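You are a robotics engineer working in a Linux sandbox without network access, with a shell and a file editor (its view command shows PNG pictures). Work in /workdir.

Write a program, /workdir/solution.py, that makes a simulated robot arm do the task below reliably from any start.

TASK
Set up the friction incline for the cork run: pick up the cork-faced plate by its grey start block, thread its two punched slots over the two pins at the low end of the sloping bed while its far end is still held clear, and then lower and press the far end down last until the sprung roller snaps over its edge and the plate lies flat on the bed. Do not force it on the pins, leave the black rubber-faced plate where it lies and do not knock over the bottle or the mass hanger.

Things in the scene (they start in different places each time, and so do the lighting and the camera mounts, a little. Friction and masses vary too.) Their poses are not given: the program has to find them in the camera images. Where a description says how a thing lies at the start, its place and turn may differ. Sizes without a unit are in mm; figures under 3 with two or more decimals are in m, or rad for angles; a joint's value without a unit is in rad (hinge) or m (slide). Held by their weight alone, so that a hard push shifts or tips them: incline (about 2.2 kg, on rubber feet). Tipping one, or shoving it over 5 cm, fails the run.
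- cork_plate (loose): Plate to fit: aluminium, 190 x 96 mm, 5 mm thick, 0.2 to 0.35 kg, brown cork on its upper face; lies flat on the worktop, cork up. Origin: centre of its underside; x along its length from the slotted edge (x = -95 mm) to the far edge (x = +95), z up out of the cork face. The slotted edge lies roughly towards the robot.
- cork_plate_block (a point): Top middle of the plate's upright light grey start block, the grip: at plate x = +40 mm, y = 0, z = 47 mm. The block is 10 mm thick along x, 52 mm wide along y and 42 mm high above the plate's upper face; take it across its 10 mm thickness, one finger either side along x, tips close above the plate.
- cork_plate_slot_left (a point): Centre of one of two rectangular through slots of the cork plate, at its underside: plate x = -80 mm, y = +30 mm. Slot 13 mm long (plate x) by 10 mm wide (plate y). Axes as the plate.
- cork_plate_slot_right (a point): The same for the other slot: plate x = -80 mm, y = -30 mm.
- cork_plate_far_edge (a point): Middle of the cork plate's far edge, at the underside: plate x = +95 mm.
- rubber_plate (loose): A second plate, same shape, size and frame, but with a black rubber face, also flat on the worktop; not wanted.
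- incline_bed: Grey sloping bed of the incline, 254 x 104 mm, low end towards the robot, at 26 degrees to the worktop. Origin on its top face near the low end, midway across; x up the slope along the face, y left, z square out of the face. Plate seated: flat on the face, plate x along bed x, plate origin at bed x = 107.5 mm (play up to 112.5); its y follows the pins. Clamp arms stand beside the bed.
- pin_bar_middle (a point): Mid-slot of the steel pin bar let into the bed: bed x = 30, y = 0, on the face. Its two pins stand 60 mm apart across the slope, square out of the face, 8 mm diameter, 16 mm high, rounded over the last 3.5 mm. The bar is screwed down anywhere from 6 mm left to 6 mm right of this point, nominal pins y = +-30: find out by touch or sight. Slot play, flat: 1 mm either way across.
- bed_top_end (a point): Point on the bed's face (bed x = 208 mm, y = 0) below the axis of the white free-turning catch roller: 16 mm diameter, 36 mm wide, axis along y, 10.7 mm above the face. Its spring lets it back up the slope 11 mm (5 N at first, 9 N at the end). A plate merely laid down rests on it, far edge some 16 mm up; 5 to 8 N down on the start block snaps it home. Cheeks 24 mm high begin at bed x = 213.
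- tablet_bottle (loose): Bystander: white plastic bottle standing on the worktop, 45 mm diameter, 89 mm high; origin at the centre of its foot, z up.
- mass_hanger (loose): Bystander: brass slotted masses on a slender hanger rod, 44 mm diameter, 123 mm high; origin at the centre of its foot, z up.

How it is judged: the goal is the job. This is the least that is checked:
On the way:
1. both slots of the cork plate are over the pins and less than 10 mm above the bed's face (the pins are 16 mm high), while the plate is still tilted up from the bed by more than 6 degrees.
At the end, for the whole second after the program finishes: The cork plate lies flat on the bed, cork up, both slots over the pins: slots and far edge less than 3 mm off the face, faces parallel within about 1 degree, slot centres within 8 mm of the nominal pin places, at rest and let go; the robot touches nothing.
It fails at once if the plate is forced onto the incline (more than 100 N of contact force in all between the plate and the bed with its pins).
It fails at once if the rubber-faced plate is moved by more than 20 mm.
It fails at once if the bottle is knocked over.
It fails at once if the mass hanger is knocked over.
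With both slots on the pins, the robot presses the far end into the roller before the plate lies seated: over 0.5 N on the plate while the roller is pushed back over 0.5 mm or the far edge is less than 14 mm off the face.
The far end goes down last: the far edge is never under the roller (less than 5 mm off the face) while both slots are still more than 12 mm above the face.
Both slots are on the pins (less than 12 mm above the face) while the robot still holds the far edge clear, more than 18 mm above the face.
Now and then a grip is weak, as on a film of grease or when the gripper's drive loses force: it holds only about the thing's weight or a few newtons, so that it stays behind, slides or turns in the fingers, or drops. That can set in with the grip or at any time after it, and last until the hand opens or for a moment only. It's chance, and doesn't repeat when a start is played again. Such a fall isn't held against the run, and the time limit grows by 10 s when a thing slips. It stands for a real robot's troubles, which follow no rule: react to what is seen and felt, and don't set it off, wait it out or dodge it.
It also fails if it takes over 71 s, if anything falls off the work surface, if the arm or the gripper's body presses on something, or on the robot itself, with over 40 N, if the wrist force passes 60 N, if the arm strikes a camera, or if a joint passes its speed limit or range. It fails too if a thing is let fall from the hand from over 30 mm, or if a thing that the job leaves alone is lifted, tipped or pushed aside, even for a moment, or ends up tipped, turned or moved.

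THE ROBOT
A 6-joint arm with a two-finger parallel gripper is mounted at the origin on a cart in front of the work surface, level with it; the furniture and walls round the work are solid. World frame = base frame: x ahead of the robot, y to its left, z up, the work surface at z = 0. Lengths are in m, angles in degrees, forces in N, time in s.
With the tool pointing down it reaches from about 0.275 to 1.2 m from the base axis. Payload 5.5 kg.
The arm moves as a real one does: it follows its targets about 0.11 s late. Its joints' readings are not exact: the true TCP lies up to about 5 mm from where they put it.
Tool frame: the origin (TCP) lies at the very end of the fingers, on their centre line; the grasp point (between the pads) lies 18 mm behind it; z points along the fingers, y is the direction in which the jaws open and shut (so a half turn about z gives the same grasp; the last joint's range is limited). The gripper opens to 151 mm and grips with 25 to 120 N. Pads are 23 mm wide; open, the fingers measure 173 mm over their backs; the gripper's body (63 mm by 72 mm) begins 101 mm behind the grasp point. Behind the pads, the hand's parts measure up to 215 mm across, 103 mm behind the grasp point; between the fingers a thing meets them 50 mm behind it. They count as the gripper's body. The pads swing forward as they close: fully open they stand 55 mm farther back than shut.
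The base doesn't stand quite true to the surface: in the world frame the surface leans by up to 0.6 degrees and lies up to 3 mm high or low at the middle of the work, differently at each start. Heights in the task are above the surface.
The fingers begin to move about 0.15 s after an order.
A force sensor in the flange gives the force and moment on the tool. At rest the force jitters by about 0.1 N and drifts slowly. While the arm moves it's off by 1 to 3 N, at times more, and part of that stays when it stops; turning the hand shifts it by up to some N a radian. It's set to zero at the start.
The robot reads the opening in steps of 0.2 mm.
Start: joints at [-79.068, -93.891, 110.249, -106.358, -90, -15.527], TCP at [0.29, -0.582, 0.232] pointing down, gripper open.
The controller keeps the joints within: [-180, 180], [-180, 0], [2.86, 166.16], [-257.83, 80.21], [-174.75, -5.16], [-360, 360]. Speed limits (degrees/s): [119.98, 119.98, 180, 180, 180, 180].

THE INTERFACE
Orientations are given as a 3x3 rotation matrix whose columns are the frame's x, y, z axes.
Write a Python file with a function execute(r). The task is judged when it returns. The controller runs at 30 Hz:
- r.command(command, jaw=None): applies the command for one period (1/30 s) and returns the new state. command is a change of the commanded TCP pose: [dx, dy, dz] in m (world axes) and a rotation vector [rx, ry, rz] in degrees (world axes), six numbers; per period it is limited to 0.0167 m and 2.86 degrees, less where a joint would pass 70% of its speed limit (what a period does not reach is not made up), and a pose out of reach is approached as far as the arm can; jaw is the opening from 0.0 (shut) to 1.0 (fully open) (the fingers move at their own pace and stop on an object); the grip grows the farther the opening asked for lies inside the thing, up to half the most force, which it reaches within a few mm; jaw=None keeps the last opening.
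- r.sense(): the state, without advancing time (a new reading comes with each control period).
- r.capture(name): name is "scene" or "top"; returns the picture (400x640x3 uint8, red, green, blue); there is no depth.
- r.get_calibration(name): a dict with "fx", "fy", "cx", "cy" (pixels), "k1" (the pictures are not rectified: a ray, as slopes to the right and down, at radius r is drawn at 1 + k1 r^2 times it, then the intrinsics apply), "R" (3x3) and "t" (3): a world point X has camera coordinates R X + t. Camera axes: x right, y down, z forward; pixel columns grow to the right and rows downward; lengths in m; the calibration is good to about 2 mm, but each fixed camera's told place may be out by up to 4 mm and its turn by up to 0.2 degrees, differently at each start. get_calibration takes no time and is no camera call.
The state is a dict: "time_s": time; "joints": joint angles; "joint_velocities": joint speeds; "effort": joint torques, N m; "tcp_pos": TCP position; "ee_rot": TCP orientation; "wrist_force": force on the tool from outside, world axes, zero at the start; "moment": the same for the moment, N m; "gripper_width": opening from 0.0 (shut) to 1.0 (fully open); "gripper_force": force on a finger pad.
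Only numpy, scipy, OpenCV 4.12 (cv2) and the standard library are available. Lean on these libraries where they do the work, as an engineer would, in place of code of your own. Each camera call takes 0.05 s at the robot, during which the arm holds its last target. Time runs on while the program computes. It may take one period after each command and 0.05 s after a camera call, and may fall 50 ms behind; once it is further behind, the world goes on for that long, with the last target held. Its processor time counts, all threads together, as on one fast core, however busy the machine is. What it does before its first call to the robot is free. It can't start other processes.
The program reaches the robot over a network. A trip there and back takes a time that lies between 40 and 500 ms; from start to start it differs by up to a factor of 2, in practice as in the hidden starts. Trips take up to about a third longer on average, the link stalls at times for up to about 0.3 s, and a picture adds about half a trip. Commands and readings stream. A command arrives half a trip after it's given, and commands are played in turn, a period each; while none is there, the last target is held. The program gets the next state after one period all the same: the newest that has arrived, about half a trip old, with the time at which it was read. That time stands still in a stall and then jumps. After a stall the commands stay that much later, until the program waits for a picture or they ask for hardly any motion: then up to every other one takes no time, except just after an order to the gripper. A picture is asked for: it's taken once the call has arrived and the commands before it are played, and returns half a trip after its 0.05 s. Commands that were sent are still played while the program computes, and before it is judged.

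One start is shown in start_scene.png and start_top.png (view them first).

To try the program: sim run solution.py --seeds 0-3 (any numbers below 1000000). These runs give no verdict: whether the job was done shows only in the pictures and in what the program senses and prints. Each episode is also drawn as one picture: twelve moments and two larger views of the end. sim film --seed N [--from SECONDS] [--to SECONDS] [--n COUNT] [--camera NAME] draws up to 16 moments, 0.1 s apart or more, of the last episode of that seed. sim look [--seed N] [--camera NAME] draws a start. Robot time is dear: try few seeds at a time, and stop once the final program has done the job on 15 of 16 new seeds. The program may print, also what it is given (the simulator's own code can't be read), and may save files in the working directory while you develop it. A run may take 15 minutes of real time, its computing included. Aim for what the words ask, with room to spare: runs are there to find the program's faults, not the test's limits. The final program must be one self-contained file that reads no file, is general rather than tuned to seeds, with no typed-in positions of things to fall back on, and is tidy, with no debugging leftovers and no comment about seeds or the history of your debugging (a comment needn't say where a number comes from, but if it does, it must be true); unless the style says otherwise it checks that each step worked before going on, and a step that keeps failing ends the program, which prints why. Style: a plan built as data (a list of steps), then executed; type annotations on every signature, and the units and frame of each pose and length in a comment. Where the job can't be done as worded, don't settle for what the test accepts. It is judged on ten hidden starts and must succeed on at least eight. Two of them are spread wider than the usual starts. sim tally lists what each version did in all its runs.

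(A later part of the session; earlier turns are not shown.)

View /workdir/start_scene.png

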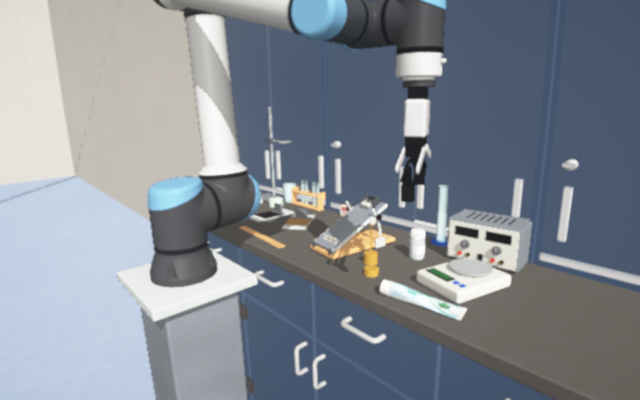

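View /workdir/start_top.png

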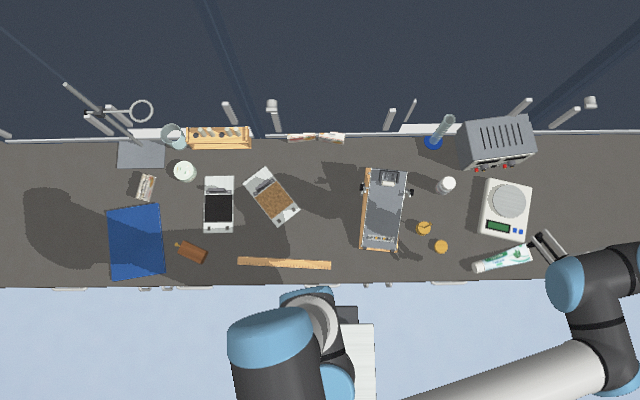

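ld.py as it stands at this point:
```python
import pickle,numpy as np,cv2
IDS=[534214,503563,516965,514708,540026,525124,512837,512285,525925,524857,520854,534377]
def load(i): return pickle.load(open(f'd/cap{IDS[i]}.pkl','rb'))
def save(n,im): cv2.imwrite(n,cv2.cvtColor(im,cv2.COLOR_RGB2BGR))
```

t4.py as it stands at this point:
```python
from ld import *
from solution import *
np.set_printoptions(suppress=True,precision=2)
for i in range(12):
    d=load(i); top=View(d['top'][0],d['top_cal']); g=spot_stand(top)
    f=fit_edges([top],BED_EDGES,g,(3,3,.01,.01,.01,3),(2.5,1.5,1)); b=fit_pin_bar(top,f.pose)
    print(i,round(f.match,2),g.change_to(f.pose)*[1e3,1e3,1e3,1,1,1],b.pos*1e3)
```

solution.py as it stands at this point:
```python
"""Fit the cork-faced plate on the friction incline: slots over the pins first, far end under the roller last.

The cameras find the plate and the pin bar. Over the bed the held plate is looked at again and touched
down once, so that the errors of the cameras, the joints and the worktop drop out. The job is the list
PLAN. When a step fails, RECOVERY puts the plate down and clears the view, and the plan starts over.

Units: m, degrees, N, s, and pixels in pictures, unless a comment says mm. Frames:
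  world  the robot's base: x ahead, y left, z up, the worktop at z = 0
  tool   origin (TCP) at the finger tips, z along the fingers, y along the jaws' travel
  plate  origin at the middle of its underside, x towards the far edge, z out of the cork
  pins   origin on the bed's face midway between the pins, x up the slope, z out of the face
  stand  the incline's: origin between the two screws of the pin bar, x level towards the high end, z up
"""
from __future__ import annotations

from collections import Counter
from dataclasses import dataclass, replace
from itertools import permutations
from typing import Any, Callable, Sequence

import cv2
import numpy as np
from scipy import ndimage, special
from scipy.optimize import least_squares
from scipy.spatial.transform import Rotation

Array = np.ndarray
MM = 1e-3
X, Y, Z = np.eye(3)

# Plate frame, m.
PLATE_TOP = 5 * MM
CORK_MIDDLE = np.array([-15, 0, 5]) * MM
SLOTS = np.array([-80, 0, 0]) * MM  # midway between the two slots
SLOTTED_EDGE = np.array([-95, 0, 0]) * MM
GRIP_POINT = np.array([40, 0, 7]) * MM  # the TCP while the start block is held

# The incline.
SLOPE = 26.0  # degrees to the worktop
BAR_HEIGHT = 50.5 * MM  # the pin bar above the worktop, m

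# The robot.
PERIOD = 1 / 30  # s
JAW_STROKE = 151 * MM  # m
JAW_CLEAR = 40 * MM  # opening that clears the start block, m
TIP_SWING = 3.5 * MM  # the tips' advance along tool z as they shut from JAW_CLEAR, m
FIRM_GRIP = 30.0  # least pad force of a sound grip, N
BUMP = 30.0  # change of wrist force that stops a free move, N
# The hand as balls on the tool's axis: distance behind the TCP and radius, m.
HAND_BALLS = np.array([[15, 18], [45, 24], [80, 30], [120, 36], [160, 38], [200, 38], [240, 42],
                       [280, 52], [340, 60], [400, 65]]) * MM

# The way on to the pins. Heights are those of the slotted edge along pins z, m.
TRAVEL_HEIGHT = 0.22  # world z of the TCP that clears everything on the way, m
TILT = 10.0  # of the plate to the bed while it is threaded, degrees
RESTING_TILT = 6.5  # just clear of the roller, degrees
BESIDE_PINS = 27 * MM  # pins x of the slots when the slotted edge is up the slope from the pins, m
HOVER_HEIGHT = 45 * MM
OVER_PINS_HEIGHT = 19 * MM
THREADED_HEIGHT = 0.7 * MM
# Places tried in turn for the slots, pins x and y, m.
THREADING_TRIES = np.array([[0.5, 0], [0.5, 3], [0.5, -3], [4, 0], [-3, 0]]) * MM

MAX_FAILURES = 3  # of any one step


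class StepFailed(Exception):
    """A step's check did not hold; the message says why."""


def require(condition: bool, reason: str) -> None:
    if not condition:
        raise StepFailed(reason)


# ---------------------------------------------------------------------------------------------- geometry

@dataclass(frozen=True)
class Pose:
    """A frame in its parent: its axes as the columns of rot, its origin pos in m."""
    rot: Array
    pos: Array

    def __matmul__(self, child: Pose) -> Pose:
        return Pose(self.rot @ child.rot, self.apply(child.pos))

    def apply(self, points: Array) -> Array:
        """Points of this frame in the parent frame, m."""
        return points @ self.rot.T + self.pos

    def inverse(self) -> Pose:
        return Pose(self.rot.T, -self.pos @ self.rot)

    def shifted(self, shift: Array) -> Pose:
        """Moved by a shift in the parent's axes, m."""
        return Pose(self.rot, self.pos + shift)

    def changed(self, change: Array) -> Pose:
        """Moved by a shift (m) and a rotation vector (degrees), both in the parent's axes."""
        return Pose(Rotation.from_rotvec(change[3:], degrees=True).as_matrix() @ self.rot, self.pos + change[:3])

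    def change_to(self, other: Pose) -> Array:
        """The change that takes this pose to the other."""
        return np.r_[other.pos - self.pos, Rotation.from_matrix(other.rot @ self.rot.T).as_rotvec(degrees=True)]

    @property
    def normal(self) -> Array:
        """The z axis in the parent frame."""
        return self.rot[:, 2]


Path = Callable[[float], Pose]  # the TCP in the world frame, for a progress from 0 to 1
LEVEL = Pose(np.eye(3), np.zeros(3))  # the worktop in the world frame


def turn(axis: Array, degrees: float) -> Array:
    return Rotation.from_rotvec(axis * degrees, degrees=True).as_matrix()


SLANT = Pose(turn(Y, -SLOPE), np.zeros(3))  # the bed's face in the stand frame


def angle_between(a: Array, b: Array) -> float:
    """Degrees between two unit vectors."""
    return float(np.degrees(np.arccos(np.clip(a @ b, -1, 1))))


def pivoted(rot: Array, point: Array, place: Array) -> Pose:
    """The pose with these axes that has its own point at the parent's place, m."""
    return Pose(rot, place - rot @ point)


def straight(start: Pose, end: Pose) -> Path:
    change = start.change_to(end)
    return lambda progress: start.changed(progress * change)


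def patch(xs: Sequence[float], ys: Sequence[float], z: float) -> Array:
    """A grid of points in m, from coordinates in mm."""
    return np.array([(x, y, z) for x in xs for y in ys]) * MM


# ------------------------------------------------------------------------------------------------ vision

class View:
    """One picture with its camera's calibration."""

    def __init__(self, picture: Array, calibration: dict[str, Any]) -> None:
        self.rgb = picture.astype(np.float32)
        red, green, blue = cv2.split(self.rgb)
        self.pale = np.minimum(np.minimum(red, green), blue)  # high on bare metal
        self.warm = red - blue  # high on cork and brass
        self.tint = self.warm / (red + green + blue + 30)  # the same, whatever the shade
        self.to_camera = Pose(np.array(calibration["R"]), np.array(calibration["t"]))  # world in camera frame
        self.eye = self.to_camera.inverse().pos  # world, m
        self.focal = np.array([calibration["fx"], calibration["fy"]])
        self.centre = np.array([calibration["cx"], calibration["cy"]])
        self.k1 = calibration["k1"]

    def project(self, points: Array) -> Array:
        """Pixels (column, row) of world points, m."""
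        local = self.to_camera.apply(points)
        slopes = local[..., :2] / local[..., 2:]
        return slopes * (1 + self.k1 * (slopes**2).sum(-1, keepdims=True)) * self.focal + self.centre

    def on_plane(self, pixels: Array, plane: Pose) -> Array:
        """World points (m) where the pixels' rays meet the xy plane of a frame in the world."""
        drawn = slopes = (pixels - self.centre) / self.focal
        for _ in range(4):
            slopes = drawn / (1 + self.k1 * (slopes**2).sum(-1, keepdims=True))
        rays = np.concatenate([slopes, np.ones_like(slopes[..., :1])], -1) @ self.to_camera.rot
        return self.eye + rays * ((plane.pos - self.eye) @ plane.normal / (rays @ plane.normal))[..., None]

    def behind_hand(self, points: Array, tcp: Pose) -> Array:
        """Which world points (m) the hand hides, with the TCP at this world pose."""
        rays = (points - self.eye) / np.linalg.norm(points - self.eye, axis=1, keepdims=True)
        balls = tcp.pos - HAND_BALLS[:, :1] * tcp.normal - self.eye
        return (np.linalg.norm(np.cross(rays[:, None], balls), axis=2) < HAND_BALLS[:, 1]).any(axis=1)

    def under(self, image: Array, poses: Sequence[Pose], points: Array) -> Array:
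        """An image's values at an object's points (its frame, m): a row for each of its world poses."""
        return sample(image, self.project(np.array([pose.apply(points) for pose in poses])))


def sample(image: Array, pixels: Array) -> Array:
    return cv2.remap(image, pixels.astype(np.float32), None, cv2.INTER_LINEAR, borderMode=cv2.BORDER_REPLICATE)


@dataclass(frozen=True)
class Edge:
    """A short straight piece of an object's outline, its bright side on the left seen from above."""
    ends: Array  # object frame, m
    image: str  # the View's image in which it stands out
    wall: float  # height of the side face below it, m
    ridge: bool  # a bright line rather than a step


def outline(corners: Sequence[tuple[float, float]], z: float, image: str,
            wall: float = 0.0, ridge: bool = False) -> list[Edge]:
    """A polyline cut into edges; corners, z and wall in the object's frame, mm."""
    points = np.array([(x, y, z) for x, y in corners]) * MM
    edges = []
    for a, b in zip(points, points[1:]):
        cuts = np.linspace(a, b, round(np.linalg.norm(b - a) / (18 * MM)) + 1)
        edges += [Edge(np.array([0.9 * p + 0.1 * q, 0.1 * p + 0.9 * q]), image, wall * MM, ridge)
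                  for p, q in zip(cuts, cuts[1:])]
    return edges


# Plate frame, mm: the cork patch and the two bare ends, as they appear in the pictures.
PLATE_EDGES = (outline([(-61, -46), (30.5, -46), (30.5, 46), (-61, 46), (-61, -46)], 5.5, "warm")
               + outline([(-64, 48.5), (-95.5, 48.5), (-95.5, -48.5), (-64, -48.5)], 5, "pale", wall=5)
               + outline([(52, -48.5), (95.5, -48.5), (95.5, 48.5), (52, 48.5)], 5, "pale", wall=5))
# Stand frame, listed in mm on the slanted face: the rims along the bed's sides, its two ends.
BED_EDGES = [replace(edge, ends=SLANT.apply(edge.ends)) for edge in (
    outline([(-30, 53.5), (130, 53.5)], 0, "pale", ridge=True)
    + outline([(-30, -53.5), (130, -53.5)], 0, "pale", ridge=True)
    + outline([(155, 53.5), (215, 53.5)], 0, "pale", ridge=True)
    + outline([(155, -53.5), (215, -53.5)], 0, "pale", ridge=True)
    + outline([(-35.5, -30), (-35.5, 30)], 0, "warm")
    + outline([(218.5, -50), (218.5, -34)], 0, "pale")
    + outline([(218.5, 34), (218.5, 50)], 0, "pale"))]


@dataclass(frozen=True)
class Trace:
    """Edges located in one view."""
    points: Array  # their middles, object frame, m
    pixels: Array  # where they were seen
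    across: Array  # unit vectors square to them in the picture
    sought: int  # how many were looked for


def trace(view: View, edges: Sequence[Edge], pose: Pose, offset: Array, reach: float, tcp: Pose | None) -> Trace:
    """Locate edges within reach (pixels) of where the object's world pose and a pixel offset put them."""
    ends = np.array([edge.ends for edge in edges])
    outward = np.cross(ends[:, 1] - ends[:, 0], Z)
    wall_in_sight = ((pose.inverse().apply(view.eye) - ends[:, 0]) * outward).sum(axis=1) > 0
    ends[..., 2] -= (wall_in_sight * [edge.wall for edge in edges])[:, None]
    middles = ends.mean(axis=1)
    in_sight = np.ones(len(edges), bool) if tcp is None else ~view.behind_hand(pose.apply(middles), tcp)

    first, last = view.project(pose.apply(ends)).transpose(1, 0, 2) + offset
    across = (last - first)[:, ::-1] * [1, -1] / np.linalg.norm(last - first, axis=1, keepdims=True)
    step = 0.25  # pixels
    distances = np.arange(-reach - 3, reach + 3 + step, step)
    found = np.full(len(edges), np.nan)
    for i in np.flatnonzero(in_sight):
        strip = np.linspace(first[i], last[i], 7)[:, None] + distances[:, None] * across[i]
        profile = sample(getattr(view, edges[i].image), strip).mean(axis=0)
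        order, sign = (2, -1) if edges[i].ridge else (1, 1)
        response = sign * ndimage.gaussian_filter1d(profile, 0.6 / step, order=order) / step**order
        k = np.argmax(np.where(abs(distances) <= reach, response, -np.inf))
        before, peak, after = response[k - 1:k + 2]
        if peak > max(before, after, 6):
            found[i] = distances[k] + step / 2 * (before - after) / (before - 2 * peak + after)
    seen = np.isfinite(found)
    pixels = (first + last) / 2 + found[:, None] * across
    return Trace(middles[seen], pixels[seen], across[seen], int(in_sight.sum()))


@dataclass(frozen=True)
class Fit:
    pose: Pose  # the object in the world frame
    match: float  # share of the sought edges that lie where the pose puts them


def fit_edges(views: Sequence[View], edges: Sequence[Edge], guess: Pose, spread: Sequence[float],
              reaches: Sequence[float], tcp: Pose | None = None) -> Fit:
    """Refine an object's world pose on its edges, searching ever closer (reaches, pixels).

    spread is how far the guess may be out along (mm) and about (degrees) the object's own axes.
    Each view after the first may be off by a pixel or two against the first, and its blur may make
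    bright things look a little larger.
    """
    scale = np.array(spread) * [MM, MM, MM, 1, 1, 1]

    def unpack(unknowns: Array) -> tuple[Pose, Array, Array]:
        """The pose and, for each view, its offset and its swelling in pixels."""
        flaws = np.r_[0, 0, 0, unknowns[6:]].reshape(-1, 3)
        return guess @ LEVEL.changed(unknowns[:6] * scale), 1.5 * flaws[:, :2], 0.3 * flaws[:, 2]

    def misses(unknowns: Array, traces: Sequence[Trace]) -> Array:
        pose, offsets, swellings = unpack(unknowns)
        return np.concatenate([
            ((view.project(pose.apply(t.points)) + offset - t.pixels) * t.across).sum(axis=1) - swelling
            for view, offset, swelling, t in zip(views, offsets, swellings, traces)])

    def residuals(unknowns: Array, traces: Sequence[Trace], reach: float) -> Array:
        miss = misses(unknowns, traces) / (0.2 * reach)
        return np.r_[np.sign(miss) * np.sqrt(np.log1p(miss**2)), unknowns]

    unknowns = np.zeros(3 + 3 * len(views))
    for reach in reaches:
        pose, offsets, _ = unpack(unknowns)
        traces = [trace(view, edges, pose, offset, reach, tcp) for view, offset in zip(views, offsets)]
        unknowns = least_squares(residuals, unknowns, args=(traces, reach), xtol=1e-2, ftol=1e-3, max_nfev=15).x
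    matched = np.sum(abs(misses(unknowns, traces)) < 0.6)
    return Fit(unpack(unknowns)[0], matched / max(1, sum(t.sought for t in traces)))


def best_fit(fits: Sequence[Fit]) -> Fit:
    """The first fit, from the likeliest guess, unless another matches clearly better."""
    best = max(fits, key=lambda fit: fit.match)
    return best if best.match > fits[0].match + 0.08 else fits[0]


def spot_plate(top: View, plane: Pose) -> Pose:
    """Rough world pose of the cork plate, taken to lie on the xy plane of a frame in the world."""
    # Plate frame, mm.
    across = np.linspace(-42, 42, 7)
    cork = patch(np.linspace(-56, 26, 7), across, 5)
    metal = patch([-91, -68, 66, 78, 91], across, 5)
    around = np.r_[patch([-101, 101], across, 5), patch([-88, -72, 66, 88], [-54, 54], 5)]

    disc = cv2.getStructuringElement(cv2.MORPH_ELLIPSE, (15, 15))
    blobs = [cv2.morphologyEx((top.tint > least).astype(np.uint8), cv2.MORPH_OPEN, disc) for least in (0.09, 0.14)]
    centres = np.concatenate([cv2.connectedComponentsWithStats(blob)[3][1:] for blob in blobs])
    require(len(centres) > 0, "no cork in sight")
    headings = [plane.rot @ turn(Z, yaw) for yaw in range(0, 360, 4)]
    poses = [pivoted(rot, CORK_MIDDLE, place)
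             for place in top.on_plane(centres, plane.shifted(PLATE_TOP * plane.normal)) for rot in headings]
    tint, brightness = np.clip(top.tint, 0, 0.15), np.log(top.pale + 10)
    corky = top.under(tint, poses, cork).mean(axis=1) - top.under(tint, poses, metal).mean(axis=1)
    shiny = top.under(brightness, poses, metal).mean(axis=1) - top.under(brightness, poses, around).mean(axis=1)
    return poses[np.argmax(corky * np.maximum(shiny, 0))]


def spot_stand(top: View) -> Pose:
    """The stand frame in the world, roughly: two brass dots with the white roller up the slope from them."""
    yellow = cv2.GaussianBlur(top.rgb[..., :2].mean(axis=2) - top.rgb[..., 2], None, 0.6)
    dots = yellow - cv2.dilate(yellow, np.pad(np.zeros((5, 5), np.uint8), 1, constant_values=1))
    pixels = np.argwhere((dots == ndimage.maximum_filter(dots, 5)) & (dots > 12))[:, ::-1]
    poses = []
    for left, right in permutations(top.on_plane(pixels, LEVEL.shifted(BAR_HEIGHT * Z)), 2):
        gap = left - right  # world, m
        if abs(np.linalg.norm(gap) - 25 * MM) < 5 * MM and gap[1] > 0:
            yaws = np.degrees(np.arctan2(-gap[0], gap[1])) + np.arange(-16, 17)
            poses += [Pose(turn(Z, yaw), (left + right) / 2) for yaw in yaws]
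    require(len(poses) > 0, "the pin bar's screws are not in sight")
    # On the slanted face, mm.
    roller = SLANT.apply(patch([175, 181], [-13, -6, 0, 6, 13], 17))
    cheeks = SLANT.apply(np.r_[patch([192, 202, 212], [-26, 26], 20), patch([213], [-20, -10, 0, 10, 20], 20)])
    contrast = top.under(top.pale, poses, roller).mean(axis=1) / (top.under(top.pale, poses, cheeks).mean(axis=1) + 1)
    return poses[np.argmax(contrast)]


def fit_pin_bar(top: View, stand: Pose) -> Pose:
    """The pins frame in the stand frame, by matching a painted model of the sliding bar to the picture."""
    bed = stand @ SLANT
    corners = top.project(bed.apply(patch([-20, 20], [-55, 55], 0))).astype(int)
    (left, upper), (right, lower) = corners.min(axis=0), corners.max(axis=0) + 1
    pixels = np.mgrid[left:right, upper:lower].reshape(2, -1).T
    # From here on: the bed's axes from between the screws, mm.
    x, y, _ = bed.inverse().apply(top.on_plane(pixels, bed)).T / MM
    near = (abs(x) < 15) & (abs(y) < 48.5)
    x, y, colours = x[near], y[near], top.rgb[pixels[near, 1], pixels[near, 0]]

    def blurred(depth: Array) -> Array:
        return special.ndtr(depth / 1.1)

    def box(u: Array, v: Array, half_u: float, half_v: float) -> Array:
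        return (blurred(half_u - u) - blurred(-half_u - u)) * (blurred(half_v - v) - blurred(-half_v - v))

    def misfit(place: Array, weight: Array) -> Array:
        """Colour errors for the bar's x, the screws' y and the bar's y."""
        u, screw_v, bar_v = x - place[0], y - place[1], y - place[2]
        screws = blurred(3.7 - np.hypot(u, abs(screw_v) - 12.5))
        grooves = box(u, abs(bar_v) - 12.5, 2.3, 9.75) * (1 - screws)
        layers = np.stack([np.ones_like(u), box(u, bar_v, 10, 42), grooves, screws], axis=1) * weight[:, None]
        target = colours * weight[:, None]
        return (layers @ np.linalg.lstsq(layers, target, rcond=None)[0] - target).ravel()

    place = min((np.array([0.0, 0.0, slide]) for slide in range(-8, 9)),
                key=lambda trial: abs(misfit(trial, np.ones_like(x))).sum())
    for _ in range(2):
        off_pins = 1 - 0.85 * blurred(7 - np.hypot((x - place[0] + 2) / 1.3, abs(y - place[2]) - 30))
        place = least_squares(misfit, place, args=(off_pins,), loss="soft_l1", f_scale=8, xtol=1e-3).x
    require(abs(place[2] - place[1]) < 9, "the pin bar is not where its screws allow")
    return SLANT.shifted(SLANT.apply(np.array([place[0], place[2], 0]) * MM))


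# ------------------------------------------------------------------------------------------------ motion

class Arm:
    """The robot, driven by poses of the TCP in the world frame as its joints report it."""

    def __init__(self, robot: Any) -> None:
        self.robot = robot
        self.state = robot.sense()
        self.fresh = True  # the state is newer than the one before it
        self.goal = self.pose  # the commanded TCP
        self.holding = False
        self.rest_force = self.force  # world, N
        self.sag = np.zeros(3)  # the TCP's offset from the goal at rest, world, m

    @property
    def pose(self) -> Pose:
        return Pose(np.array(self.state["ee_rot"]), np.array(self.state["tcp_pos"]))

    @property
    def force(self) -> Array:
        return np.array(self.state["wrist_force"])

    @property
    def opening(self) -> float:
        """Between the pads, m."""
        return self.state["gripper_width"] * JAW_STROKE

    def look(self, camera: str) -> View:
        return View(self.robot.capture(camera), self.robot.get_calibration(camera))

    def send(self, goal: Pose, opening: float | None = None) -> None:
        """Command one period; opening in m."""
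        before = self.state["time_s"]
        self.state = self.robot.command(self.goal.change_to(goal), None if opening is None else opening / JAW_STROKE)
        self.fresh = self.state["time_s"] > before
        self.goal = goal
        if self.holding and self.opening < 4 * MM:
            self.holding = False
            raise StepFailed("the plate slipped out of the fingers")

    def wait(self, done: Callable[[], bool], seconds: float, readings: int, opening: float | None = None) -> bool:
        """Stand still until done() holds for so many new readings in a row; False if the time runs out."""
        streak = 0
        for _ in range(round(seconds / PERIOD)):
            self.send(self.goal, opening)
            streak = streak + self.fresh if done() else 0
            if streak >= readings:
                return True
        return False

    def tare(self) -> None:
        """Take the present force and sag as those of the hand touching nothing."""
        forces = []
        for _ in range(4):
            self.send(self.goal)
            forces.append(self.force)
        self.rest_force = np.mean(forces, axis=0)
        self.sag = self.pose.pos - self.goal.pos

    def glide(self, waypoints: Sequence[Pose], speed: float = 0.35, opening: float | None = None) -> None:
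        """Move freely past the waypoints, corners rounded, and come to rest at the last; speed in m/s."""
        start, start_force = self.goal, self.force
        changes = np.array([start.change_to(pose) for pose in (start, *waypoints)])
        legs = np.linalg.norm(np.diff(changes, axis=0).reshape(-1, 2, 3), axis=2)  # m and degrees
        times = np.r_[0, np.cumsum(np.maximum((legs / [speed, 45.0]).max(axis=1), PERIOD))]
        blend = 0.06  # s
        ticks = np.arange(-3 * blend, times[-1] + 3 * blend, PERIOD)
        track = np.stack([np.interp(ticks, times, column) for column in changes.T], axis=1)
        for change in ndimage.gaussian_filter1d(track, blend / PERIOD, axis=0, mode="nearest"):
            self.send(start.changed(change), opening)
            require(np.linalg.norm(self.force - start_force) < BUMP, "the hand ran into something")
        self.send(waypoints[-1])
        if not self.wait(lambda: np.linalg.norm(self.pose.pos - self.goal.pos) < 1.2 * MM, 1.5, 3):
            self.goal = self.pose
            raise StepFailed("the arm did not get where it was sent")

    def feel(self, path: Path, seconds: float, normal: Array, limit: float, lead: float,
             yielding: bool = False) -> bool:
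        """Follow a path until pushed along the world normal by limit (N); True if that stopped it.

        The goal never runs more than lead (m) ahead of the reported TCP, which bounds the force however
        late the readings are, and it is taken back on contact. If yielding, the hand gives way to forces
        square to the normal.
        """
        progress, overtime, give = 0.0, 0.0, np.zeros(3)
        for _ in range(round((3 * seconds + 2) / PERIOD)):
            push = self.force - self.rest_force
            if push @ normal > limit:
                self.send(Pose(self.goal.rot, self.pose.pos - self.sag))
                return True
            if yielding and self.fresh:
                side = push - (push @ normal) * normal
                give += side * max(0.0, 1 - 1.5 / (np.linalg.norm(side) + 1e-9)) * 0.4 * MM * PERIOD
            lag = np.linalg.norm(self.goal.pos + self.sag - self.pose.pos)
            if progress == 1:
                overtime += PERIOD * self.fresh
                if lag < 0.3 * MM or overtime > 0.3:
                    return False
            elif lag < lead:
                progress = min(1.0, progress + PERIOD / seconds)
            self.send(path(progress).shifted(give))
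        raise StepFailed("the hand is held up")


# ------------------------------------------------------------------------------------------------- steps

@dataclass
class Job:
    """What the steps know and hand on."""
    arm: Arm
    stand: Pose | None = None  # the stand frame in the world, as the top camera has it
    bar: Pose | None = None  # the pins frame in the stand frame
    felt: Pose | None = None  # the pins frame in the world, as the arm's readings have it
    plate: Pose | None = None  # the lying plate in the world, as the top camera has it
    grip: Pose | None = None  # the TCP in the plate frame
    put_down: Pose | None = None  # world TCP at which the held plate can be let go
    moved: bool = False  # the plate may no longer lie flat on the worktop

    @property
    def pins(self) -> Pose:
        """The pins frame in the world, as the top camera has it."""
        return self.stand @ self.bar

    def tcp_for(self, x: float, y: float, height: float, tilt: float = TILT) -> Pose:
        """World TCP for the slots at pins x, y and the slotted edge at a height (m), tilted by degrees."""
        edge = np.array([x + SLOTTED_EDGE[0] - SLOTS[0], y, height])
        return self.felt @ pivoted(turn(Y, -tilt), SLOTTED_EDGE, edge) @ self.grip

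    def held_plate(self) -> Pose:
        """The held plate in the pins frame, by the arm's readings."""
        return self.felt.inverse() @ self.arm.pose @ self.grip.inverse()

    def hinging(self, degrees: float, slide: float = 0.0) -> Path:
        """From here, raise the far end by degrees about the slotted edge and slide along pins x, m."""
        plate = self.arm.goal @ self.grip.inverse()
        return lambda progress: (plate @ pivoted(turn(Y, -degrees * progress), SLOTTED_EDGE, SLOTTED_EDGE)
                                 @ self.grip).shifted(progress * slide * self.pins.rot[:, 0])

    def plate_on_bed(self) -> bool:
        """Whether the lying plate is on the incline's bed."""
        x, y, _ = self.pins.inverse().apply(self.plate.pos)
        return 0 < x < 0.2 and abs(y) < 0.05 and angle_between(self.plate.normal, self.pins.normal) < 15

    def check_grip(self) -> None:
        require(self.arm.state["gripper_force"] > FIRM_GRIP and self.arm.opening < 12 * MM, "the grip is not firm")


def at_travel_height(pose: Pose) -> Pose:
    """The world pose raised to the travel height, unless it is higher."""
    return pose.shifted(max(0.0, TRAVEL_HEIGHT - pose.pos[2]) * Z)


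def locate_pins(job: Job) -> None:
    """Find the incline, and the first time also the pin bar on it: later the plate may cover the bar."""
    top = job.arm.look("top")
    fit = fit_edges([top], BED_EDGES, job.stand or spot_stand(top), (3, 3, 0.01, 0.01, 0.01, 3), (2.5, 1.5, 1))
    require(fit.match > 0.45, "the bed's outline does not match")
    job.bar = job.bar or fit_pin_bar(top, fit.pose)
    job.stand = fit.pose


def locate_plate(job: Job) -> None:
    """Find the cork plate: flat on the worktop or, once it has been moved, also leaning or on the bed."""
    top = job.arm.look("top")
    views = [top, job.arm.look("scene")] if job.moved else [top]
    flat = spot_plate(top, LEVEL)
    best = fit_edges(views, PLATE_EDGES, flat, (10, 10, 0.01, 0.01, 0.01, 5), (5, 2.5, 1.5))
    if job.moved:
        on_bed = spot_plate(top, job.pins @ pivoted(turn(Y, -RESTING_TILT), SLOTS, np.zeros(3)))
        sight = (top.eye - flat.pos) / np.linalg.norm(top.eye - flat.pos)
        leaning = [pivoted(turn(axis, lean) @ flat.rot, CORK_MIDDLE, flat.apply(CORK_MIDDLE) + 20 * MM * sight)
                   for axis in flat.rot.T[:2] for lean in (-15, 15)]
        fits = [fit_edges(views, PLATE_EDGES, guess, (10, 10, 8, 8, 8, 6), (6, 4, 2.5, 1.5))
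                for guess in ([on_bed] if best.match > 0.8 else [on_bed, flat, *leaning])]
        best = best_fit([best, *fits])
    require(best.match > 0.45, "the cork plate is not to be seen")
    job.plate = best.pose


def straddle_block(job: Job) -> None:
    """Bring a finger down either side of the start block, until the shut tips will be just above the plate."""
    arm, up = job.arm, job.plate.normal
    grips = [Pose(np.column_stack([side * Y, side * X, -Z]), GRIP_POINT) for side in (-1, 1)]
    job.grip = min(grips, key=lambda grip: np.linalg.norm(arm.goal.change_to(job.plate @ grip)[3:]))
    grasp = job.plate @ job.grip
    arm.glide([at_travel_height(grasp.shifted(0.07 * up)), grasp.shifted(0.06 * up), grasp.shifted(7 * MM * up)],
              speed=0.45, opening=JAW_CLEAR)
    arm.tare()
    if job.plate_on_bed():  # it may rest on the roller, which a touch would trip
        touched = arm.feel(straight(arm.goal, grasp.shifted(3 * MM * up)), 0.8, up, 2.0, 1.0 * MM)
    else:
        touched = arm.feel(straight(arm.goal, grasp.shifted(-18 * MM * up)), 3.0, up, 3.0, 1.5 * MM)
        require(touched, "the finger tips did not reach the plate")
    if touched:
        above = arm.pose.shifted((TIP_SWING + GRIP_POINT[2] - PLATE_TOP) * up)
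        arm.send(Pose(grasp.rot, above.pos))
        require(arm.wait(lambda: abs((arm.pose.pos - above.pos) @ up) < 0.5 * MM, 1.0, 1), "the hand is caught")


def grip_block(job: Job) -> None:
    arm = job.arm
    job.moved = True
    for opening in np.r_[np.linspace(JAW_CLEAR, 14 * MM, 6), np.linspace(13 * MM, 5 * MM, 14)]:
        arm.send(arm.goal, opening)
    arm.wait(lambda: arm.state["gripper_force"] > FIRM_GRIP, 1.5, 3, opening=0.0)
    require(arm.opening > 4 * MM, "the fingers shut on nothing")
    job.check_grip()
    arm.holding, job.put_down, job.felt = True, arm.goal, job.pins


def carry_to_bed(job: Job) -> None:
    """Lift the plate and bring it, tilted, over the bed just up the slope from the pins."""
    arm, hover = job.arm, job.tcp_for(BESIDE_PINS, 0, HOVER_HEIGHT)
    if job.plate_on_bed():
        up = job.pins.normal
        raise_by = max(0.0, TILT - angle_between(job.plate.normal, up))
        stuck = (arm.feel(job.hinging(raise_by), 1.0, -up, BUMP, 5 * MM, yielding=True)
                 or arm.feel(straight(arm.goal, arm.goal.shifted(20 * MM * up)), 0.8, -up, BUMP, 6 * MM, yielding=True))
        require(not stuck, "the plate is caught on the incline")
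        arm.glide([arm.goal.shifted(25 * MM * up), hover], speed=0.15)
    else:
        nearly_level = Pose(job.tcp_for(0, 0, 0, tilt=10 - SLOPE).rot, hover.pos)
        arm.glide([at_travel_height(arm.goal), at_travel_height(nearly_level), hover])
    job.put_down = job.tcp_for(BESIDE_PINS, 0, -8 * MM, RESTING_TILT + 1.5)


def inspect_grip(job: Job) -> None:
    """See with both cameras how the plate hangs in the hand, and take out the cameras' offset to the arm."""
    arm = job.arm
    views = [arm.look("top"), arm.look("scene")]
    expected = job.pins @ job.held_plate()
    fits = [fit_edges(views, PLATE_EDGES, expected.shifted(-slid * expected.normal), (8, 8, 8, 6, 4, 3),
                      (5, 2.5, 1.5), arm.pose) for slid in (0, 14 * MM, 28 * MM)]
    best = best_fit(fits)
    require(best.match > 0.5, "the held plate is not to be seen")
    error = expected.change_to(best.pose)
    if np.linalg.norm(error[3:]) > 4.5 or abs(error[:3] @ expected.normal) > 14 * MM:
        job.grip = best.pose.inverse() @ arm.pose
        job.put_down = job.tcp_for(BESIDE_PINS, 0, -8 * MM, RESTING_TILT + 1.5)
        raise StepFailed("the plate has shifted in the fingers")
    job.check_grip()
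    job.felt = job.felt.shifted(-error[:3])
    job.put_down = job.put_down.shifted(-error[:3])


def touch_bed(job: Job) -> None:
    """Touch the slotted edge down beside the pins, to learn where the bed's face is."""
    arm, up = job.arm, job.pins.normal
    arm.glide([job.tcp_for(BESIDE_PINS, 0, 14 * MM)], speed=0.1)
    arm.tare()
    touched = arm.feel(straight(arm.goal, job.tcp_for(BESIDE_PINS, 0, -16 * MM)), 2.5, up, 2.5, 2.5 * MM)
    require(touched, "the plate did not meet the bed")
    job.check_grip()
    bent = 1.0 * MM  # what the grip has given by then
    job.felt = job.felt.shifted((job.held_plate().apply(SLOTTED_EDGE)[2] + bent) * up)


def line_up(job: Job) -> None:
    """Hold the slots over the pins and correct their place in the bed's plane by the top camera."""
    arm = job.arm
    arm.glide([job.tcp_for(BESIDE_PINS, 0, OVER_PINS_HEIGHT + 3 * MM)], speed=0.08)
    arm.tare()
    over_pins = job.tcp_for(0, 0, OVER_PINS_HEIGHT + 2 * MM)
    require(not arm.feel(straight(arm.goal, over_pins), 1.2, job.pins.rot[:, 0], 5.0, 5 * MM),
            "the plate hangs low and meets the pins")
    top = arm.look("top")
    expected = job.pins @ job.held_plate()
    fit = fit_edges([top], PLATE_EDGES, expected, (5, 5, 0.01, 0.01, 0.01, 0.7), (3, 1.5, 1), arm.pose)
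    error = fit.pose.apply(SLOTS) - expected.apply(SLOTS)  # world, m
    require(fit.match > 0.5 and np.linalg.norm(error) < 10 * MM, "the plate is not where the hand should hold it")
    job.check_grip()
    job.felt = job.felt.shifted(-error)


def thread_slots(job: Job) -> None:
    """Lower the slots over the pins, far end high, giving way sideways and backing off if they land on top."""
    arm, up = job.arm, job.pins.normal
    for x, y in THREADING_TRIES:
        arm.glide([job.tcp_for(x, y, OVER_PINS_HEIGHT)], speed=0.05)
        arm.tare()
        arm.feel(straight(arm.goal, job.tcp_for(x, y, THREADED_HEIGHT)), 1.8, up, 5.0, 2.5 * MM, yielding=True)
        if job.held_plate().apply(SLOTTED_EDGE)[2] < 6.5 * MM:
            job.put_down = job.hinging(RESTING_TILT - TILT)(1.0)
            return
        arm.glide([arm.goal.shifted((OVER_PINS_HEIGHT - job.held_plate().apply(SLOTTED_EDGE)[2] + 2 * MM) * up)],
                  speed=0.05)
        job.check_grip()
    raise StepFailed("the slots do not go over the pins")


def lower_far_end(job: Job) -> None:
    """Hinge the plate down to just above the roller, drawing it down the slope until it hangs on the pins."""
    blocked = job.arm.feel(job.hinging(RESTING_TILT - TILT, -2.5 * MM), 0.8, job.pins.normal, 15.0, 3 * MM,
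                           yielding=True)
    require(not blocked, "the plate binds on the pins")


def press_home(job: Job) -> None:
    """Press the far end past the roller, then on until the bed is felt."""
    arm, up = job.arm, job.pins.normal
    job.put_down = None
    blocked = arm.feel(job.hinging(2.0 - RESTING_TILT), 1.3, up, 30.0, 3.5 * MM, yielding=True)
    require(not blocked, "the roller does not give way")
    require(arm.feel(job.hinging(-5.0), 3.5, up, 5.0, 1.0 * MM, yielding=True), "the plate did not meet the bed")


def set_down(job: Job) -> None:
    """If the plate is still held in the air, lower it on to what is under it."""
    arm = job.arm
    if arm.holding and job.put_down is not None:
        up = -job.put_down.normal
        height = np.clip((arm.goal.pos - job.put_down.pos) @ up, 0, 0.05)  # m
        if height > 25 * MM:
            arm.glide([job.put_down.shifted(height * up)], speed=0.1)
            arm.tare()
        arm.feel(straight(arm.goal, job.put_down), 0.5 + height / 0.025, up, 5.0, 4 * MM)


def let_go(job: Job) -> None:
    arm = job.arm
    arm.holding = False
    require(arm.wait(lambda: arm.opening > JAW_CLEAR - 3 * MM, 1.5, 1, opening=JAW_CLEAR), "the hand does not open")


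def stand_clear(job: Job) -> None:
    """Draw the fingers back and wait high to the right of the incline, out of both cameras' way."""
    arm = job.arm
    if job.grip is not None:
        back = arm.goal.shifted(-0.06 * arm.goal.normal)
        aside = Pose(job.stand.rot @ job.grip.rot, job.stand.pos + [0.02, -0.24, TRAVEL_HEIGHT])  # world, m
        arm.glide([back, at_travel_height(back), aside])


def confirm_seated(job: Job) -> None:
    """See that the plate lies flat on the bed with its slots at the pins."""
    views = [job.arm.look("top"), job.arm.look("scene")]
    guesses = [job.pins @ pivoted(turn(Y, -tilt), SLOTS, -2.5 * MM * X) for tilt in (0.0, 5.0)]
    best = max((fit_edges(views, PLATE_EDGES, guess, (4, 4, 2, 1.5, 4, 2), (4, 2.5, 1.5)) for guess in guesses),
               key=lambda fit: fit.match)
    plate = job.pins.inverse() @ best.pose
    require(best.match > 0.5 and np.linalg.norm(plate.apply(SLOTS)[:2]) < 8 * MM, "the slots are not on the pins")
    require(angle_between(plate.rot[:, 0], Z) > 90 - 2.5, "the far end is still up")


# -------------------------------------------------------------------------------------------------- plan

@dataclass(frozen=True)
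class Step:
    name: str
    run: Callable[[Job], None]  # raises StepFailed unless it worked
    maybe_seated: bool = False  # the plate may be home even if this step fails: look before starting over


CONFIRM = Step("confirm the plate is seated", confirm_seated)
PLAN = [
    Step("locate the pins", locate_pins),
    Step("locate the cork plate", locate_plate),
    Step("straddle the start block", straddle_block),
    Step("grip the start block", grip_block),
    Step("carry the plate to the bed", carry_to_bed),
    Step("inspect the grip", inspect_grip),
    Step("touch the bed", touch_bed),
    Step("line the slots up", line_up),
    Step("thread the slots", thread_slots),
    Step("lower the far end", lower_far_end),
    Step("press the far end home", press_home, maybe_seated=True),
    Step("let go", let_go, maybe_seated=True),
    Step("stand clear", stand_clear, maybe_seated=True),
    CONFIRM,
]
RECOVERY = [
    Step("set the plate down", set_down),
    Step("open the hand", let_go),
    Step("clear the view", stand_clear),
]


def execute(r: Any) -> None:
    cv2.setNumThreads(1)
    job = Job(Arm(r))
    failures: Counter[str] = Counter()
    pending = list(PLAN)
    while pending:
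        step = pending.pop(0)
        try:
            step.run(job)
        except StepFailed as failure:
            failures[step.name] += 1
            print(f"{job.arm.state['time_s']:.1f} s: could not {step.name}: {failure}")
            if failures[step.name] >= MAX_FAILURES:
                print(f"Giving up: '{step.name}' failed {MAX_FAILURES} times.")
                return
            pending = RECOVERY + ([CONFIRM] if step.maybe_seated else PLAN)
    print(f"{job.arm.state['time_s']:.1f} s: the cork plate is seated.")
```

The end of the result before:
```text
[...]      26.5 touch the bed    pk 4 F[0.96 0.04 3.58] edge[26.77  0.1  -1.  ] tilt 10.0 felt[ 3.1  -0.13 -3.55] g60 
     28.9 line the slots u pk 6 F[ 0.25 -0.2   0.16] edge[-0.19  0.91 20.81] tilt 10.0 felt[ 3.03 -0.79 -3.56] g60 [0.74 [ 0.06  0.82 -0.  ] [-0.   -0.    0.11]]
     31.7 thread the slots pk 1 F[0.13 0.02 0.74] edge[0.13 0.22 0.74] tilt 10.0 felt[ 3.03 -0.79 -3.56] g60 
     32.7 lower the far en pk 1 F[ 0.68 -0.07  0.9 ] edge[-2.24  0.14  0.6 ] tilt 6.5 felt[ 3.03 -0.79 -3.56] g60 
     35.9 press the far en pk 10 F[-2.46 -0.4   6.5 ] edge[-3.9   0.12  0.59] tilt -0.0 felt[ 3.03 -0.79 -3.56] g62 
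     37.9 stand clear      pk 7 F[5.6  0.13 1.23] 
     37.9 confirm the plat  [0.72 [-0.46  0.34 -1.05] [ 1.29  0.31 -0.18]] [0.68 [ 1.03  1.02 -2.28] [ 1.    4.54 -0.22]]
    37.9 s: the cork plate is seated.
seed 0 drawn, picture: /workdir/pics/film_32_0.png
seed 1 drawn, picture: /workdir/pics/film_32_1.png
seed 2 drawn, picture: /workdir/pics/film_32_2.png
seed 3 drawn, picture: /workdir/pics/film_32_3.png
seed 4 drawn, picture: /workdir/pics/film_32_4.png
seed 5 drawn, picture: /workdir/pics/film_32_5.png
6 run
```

```bash
cd /workdir; cat > ed3.py <<'E'
exec(open('ed.py').read().split("rep('BUMP")[0])
between('def spot_stand','def fit_pin_bar','''def stands_from_screws(top: View) -> list[Pose]:
    """World poses that the stand frame may have, from pairs of dots that could be the brass screws."""
    yellow = cv2.GaussianBlur(top.rgb[..., :2].mean(axis=2) - top.rgb[..., 2], None, 0.6)
    dots = yellow - cv2.dilate(yellow, np.pad(np.zeros((5, 5), np.uint8), 1, constant_values=1))
    pixels = np.argwhere((dots == ndimage.maximum_filter(dots, 5)) & (dots > 10))[:, ::-1]
    poses = []
    for left, right in permutations(top.on_plane(pixels, LEVEL.shifted(BAR_HEIGHT * Z)), 2):
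        gap = left - right  # world, m
        if abs(np.linalg.norm(gap) - 25 * MM) < 5 * MM and gap[1] > 0:
            yaws = np.degrees(np.arctan2(-gap[0], gap[1])) + np.arange(-16, 17)
            poses += [Pose(turn(Z, yaw), (left + right) / 2) for yaw in yaws]
    require(len(poses) > 0, "the pin bar's screws are not in sight")
    return poses


def stands_around(stand: Pose) -> list[Pose]:
    """World poses to which a knock may have shifted the stand frame."""
    places = stand.apply(patch(range(-36, 37, 3), range(-18, 19, 3), 0))
    return [Pose(rot, place) for rot in (stand.rot @ turn(Z, yaw) for yaw in np.arange(-6, 7, 1.5)) for place in places]


def spot_stand(top: View, poses: Sequence[Pose]) -> Pose:
    """Of these world poses of the stand frame, the one that shows a white roller, dark cheeks and bright rims."""
    brightness = np.log(top.pale + 10)

    def mean(points: Array) -> Array:
        return top.under(brightness, poses, SLANT.apply(points)).mean(axis=1)

    # On the slanted face, mm.
    roller = patch([175, 181], [-13, -6, 0, 6, 13], 17)
    cheeks = np.r_[patch([192, 202, 212], [-26, 26], 20), patch([213], [-20, -10, 0, 10, 20], 20)]
    rims, beside_rims = (patch(range(-30, 131, 20), ys, 0) for ys in ([-53.5, 53.5], [-58, -50, 50, 58]))
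    return poses[np.argmax(mean(roller) - mean(cheeks) + mean(rims) - mean(beside_rims))]


''')
rep('''    fit = fit_edges([top], BED_EDGES, job.stand or spot_stand(top), (3''','''    guess = spot_stand(top, stands_around(job.stand) if job.stand else stands_from_screws(top))
    fit = fit_edges([top], BED_EDGES, guess, (3''')
rep('''        self.holding = False
        self.rest_force''','''        self.holding = False
        self.weakest = 0.0  # least pad force since the grip was last known to be good, N
        self.rest_force''')
rep('''        self.goal = goal
        if self.holding''','''        self.goal = goal
        self.weakest = min(self.weakest, self.state["gripper_force"])
        if self.holding''')
between('''            if yielding and self.fresh:''','''            lag = ''','''            if yielding:
                give += self.giving_way(push - (push @ normal) * normal, 1.5)
''')
rep('''    def feel(self''','''    def giving_way(self, push: Array, slack: float) -> Array:
        """This period's shift (world, m) in giving way to as much of a push as exceeds slack, N."""
        excess = push * max(0.0, 1 - slack / (np.linalg.norm(push) + 1e-9))
        return self.fresh * excess * 0.4 * MM * PERIOD

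    def shut(self) -> None:
        """Shut the jaws gently, moving with them if one finger meets something that stays put."""
        jaws, opening = self.goal.rot[:, 1], 0.7 * JAW_CLEAR
        for _ in range(round(6.0 / PERIOD)):
            push = (self.force - self.rest_force) @ jaws
            if abs(push) < 5.0:
                opening -= 0.5 * MM
            if opening < 5 * MM:
                break
            self.send(self.goal.shifted(self.giving_way(push * jaws, 3.0)), opening)
        self.wait(lambda: self.state["gripper_force"] > FIRM_GRIP, 1.0, 3, opening=0.0)

    def feel(self''')
rep('''        require(self.arm.state["gripper_force"] > FIRM_GRIP and self.arm.opening < 12 * MM, "the grip is not firm")''','''        require(self.arm.weakest > FIRM_GRIP and self.arm.opening < 12 * MM, "the grip is not firm")

    def feel_to(self, goal: Pose, speed: float, limit: float) -> bool:
        """Move straight to a world TCP pose at speed (m/s); True if limit (N) against the motion stopped it."""
        way = goal.pos - self.arm.goal.pos
        length = np.linalg.norm(way) + 1e-9
        return self.arm.feel(straight(self.arm.goal, goal), length / speed, -way / length, limit, 0.22 * speed)''')
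between('''    if job.plate_on_bed():  # it may rest''','''    if touched:''','''    if job.plate_on_bed():  # it may rest on the roller, which a touch would trip
        touched = job.feel_to(grasp.shifted(2 * MM * up), 0.005, 2.0)
    else:
        touched = job.feel_to(grasp.shifted(-18 * MM * up), 0.006, 3.0)
        require(touched, "the finger tips did not reach the plate")
''')
between('''    for opening in np.r_[''','''    require(arm.opening > 4''','''    arm.shut()
    arm.weakest = arm.state["gripper_force"]
''')
between('''        stuck = (arm.feel''','''        require(not stuck''','''        stuck = (arm.feel(job.hinging(raise_by), 1.0, -up, BUMP, 5 * MM, yielding=True)
                 or arm.feel(straight(arm.goal, arm.goal.shifted(20 * MM * up)), 1.2, -up, BUMP, 4 * MM, yielding=True))
''')
rep("    job.put_down = job.tcp_for(BESIDE_PINS, 0, -8 * MM, RESTING_TILT + 1.5)\n\n","    job.put_down = job.beside_pins()\n\n")
rep("        job.put_down = job.tcp_for(BESIDE_PINS, 0, -8 * MM, RESTING_TILT + 1.5)\n","        job.put_down = job.beside_pins()\n")
rep('''    def held_plate(self)''','''    def beside_pins(self) -> Pose:
        """World TCP that lays the plate on the bed where the pins keep it from sliding off."""
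        return self.tcp_for(BESIDE_PINS, 0, -8 * MM, RESTING_TILT + 1.5)

    def held_plate(self)''')
rep("np.linalg.norm(error[3:]) > 4.5","np.linalg.norm(error[3:]) > 5.5")
between('''    job.check_grip()
    job.felt = job.felt.shifted(-error[:3])''','def line_up','''    arm.weakest = arm.state["gripper_force"]
    job.check_grip()
    job.felt = job.felt.shifted(-error[:3])
    job.put_down = job.beside_pins()


def touch_bed(job: Job) -> None:
    """Touch the slotted edge down beside the pins, to learn where the bed's face is."""
    arm, up = job.arm, job.pins.normal
    arm.glide([job.tcp_for(BESIDE_PINS, 0, 14 * MM)], speed=0.06)
    arm.tare()
    require(job.feel_to(job.tcp_for(BESIDE_PINS, 0, -18 * MM), 0.011, 2.5), "the plate did not meet the bed")
    job.check_grip()
    bent = 1.0 * MM  # what the grip has given by then
    job.felt = job.felt.shifted((job.held_plate().apply(SLOTTED_EDGE)[2] + bent) * up)
    require((job.felt.pos - job.pins.pos) @ up < 13 * MM, "the plate hangs low in the fingers")


''')
between('''    over_pins = job.tcp_for(0''','''    top = arm.look''','''    job.check_grip()
    require(not job.feel_to(job.tcp_for(0, 0, OVER_PINS_HEIGHT + 2 * MM), 0.022, 5.0), "the plate runs into the pins")
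''')
between('''        if job.held_plate().apply(SLOTTED_EDGE)[2] < 6.5''','def press_home','''        job.check_grip()
        height = job.held_plate().apply(SLOTTED_EDGE)[2]
        if height < 6.5 * MM:
            job.put_down = job.hinging(RESTING_TILT - TILT)(1.0)
            return
        require(not job.feel_to(arm.goal.shifted((OVER_PINS_HEIGHT - height) * up), 0.015, 10.0),
                "the plate is caught on the pins")
    raise StepFailed("the slots do not go over the pins")


def hang_on_pins(job: Job) -> None:
    """Draw the plate down the slope until the pins hold it, which shows that they are in the slots."""
    job.arm.tare()
    job.put_down, beside_pins = job.beside_pins(), job.put_down
    require(job.feel_to(job.arm.goal.shifted(-7 * MM * job.pins.rot[:, 0]), 0.004, 2.5), "no pins are felt")
    job.put_down = job.hinging(RESTING_TILT - TILT)(1.0)


def lower_far_end(job: Job) -> None:
    """Hinge the plate down to just above the roller."""
    blocked = job.arm.feel(job.hinging(RESTING_TILT - TILT), 0.8, job.pins.normal, 15.0, 3 * MM, yielding=True)
    require(not blocked, "the plate binds on the pins")


''')
rep('''    job.put_down, beside_pins = job.beside_pins(), job.put_down
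''','')
rep('''            job.put_down = job.hinging(RESTING_TILT - TILT)(1.0)
            return''','''            return''')
rep('''    def hinging(self, degrees: float, slide: float = 0.0) -> Path:
        """From here, raise the far end by degrees about the slotted edge and slide along pins x, m."""
        plate = self.arm.goal @ self.grip.inverse()
        return lambda progress: (plate @ pivoted(turn(Y, -degrees * progress), SLOTTED_EDGE, SLOTTED_EDGE)
                                 @ self.grip).shifted(progress * slide * self.pins.rot[:, 0])
''','''    def hinging(self, degrees: float) -> Path:
        """From here, raise the held plate's far end by degrees about its slotted edge."""
        plate = self.arm.goal @ self.grip.inverse()
        return lambda progress: plate @ pivoted(turn(Y, -degrees * progress), SLOTTED_EDGE, SLOTTED_EDGE) @ self.grip
''')
between('def set_down','def let_go','''def set_down(job: Job) -> None:
    """If the plate is still held in the air, feel over to its resting place, as far as it will go, and down."""
    arm, place = job.arm, job.put_down
    if arm.holding and place is not None:
        up = job.pins.normal if angle_between(-place.normal, Z) > SLOPE / 2 else Z
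        height = max(0.0, (arm.goal.pos - place.pos) @ up)  # m
        arm.tare()
        if np.linalg.norm(arm.goal.pos - place.pos - height * up) > 4 * MM:
            job.feel_to(Pose(arm.goal.rot, place.pos + height * up), 0.02, 6.0)
        job.feel_to(Pose(place.rot, arm.goal.pos - height * up), 0.016, 6.0)


''')
rep('''    Step("lower the far end"''','''    Step("hang the plate on the pins", hang_on_pins),
    Step("lower the far end"''')
open('solution.py','w').write(s)
E
python3 ed3.py; sed -i 's/g=spot_stand(top)/g=spot_stand(top,stands_from_screws(top))/' t4.py; python3 t4.py
cat > t6.py <<'E'
from ld import *
from solution import *
import time
np.set_printoptions(suppress=True,precision=1,linewidth=200)
for i in range(6):
  LOG,PICS,c=pickle.load(open(f'd/run{IDS[i]}.pk','rb'))
  for p in PICS[1:]:
    if p[0] in('locate the pins','confirm the plate is seated') and p[1]=='top':
        top=View(p[2],c['top']); s=Pose(*p[4]['stand']); t=time.process_time(); g=spot_stand(top,stands_around(s)); t=time.process_time()-t
        f=fit_edges([top],BED_EDGES,g,(3,3,.01,.01,.01,3),(2.5,1.5,1)); print(i,p[0][:8],round(f.match,2),s.change_to(g)*[1e3,1e3,1e3,1,1,1],s.change_to(f.pose)*[1e3,1e3,1e3,1,1,1],round(t,2))
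E
python3 t6.py
```

```text
0 1.0 [-0.94  1.18  0.    0.    0.   -0.38] [0.33 3.13 0.16]
1 1.0 [-0.78  1.24 -0.    0.    0.   -0.68] [ 0.09 -2.37  0.04]
2 1.0 [-0.74  0.3  -0.   -0.   -0.    0.51] [0.24 0.84 0.12]
3 0.86 [-0.95 -0.11 -0.    0.   -0.   -0.04] [-0.06 -5.75 -0.03]
4 1.0 [-0.91  1.62 -0.    0.   -0.   -1.62] [0.31 1.09 0.15]
5 0.97 [ 0.33 -0.28 -0.    0.   -0.   -0.16] [ 0.01 -5.86  0.  ]
6 0.03 [-0.04 -0.26  0.    0.   -0.   -0.66] [-0.52  3.03 -0.25]
7 1.0 [-0.29  1.33 -0.    0.   -0.   -1.19] [ 0.14 -2.24  0.07]
8 1.0 [-0.27  1.87 -0.    0.   -0.   -0.95] [-0.06  3.97 -0.03]
9 0.93 [-0.77 -0.16 -0.    0.   -0.   -1.2 ] [0.66 2.25 0.32]
10 1.0 [-1.54  1.73 -0.    0.   -0.   -1.2 ] [ 0.29 -4.55  0.14]
11 1.0 [ 0.09  1.23 -0.   -0.   -0.   -1.63] [-0.02 -5.28 -0.01]
0 locate t 1.0 [ 2.9 -0.6 -0.   0.   0.   0. ] [ 0. -0.  0. -0.  0. -0.] 0.06
0 confirm  1.0 [ 5.9 -1.3 -0.   0.   0.   0. ] [ 0.1  0.   0.  -0.   0.  -0. ] 0.05
1 locate t 0.83 [ 6.5 -1.8 -0.   0.  -0.   1.5] [ 0.2 -0.2 -0.   0.   0.   0.1] 0.06
1 confirm  0.9 [ 2.9  0.6 -0.   0.   0.   0. ] [ 0.   0.1 -0.   0.   0.  -0.1] 0.06
2 confirm  0.97 [ 2.9 -0.5  0.   0.   0.   0. ] [ 0.1  0.  -0.  -0.  -0.  -0. ] 0.06
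3 locate t 0.93 [15.1 -2.4  0.  -0.  -0.   1.5] [16.4 -0.6 -0.   0.  -0.  -0.1] 0.06
3 confirm  0.93 [15.1 -2.4 -0.   0.  -0.   1.5] [15.8 -0.7 -0.   0.  -0.  -0. ] 0.06
3 locate t 0.9 [18.1 -2.3 -0.   0.  -0.   1.5] [15.9 -0.7 -0.   0.  -0.  -0. ] 0.06
3 confirm  0.93 [18.1 -2.3 -0.   0.  -0.   1.5] [15.1 -0.6 -0.   0.  -0.  -0.1] 0.06
3 locate t 0.93 [18.1 -2.3 -0.   0.  -0.   1.5] [15.2 -0.6 -0.   0.  -0.  -0.1] 0.06
4 locate t 0.93 [ 2.9 -0.6  0.   0.   0.   0. ] [ 0.1 -0.  -0.  -0.  -0.   0. ] 0.06
4 confirm  1.0 [ 2.9 -0.6  0.   0.   0.   0. ] [ 0.1  0.1 -0.  -0.  -0.  -0. ] 0.06
5 locate t 0.86 [ 5.7 -3.6  0.  -0.  -0.   1.5] [ 2.  -0.3 -0.   0.  -0.   0.1] 0.06
5 confirm  0.9 [ 3.  -0.3  0.   0.   0.   0. ] [ 0.1  0.3 -0.   0.  -0.  -0.1] 0.06
```

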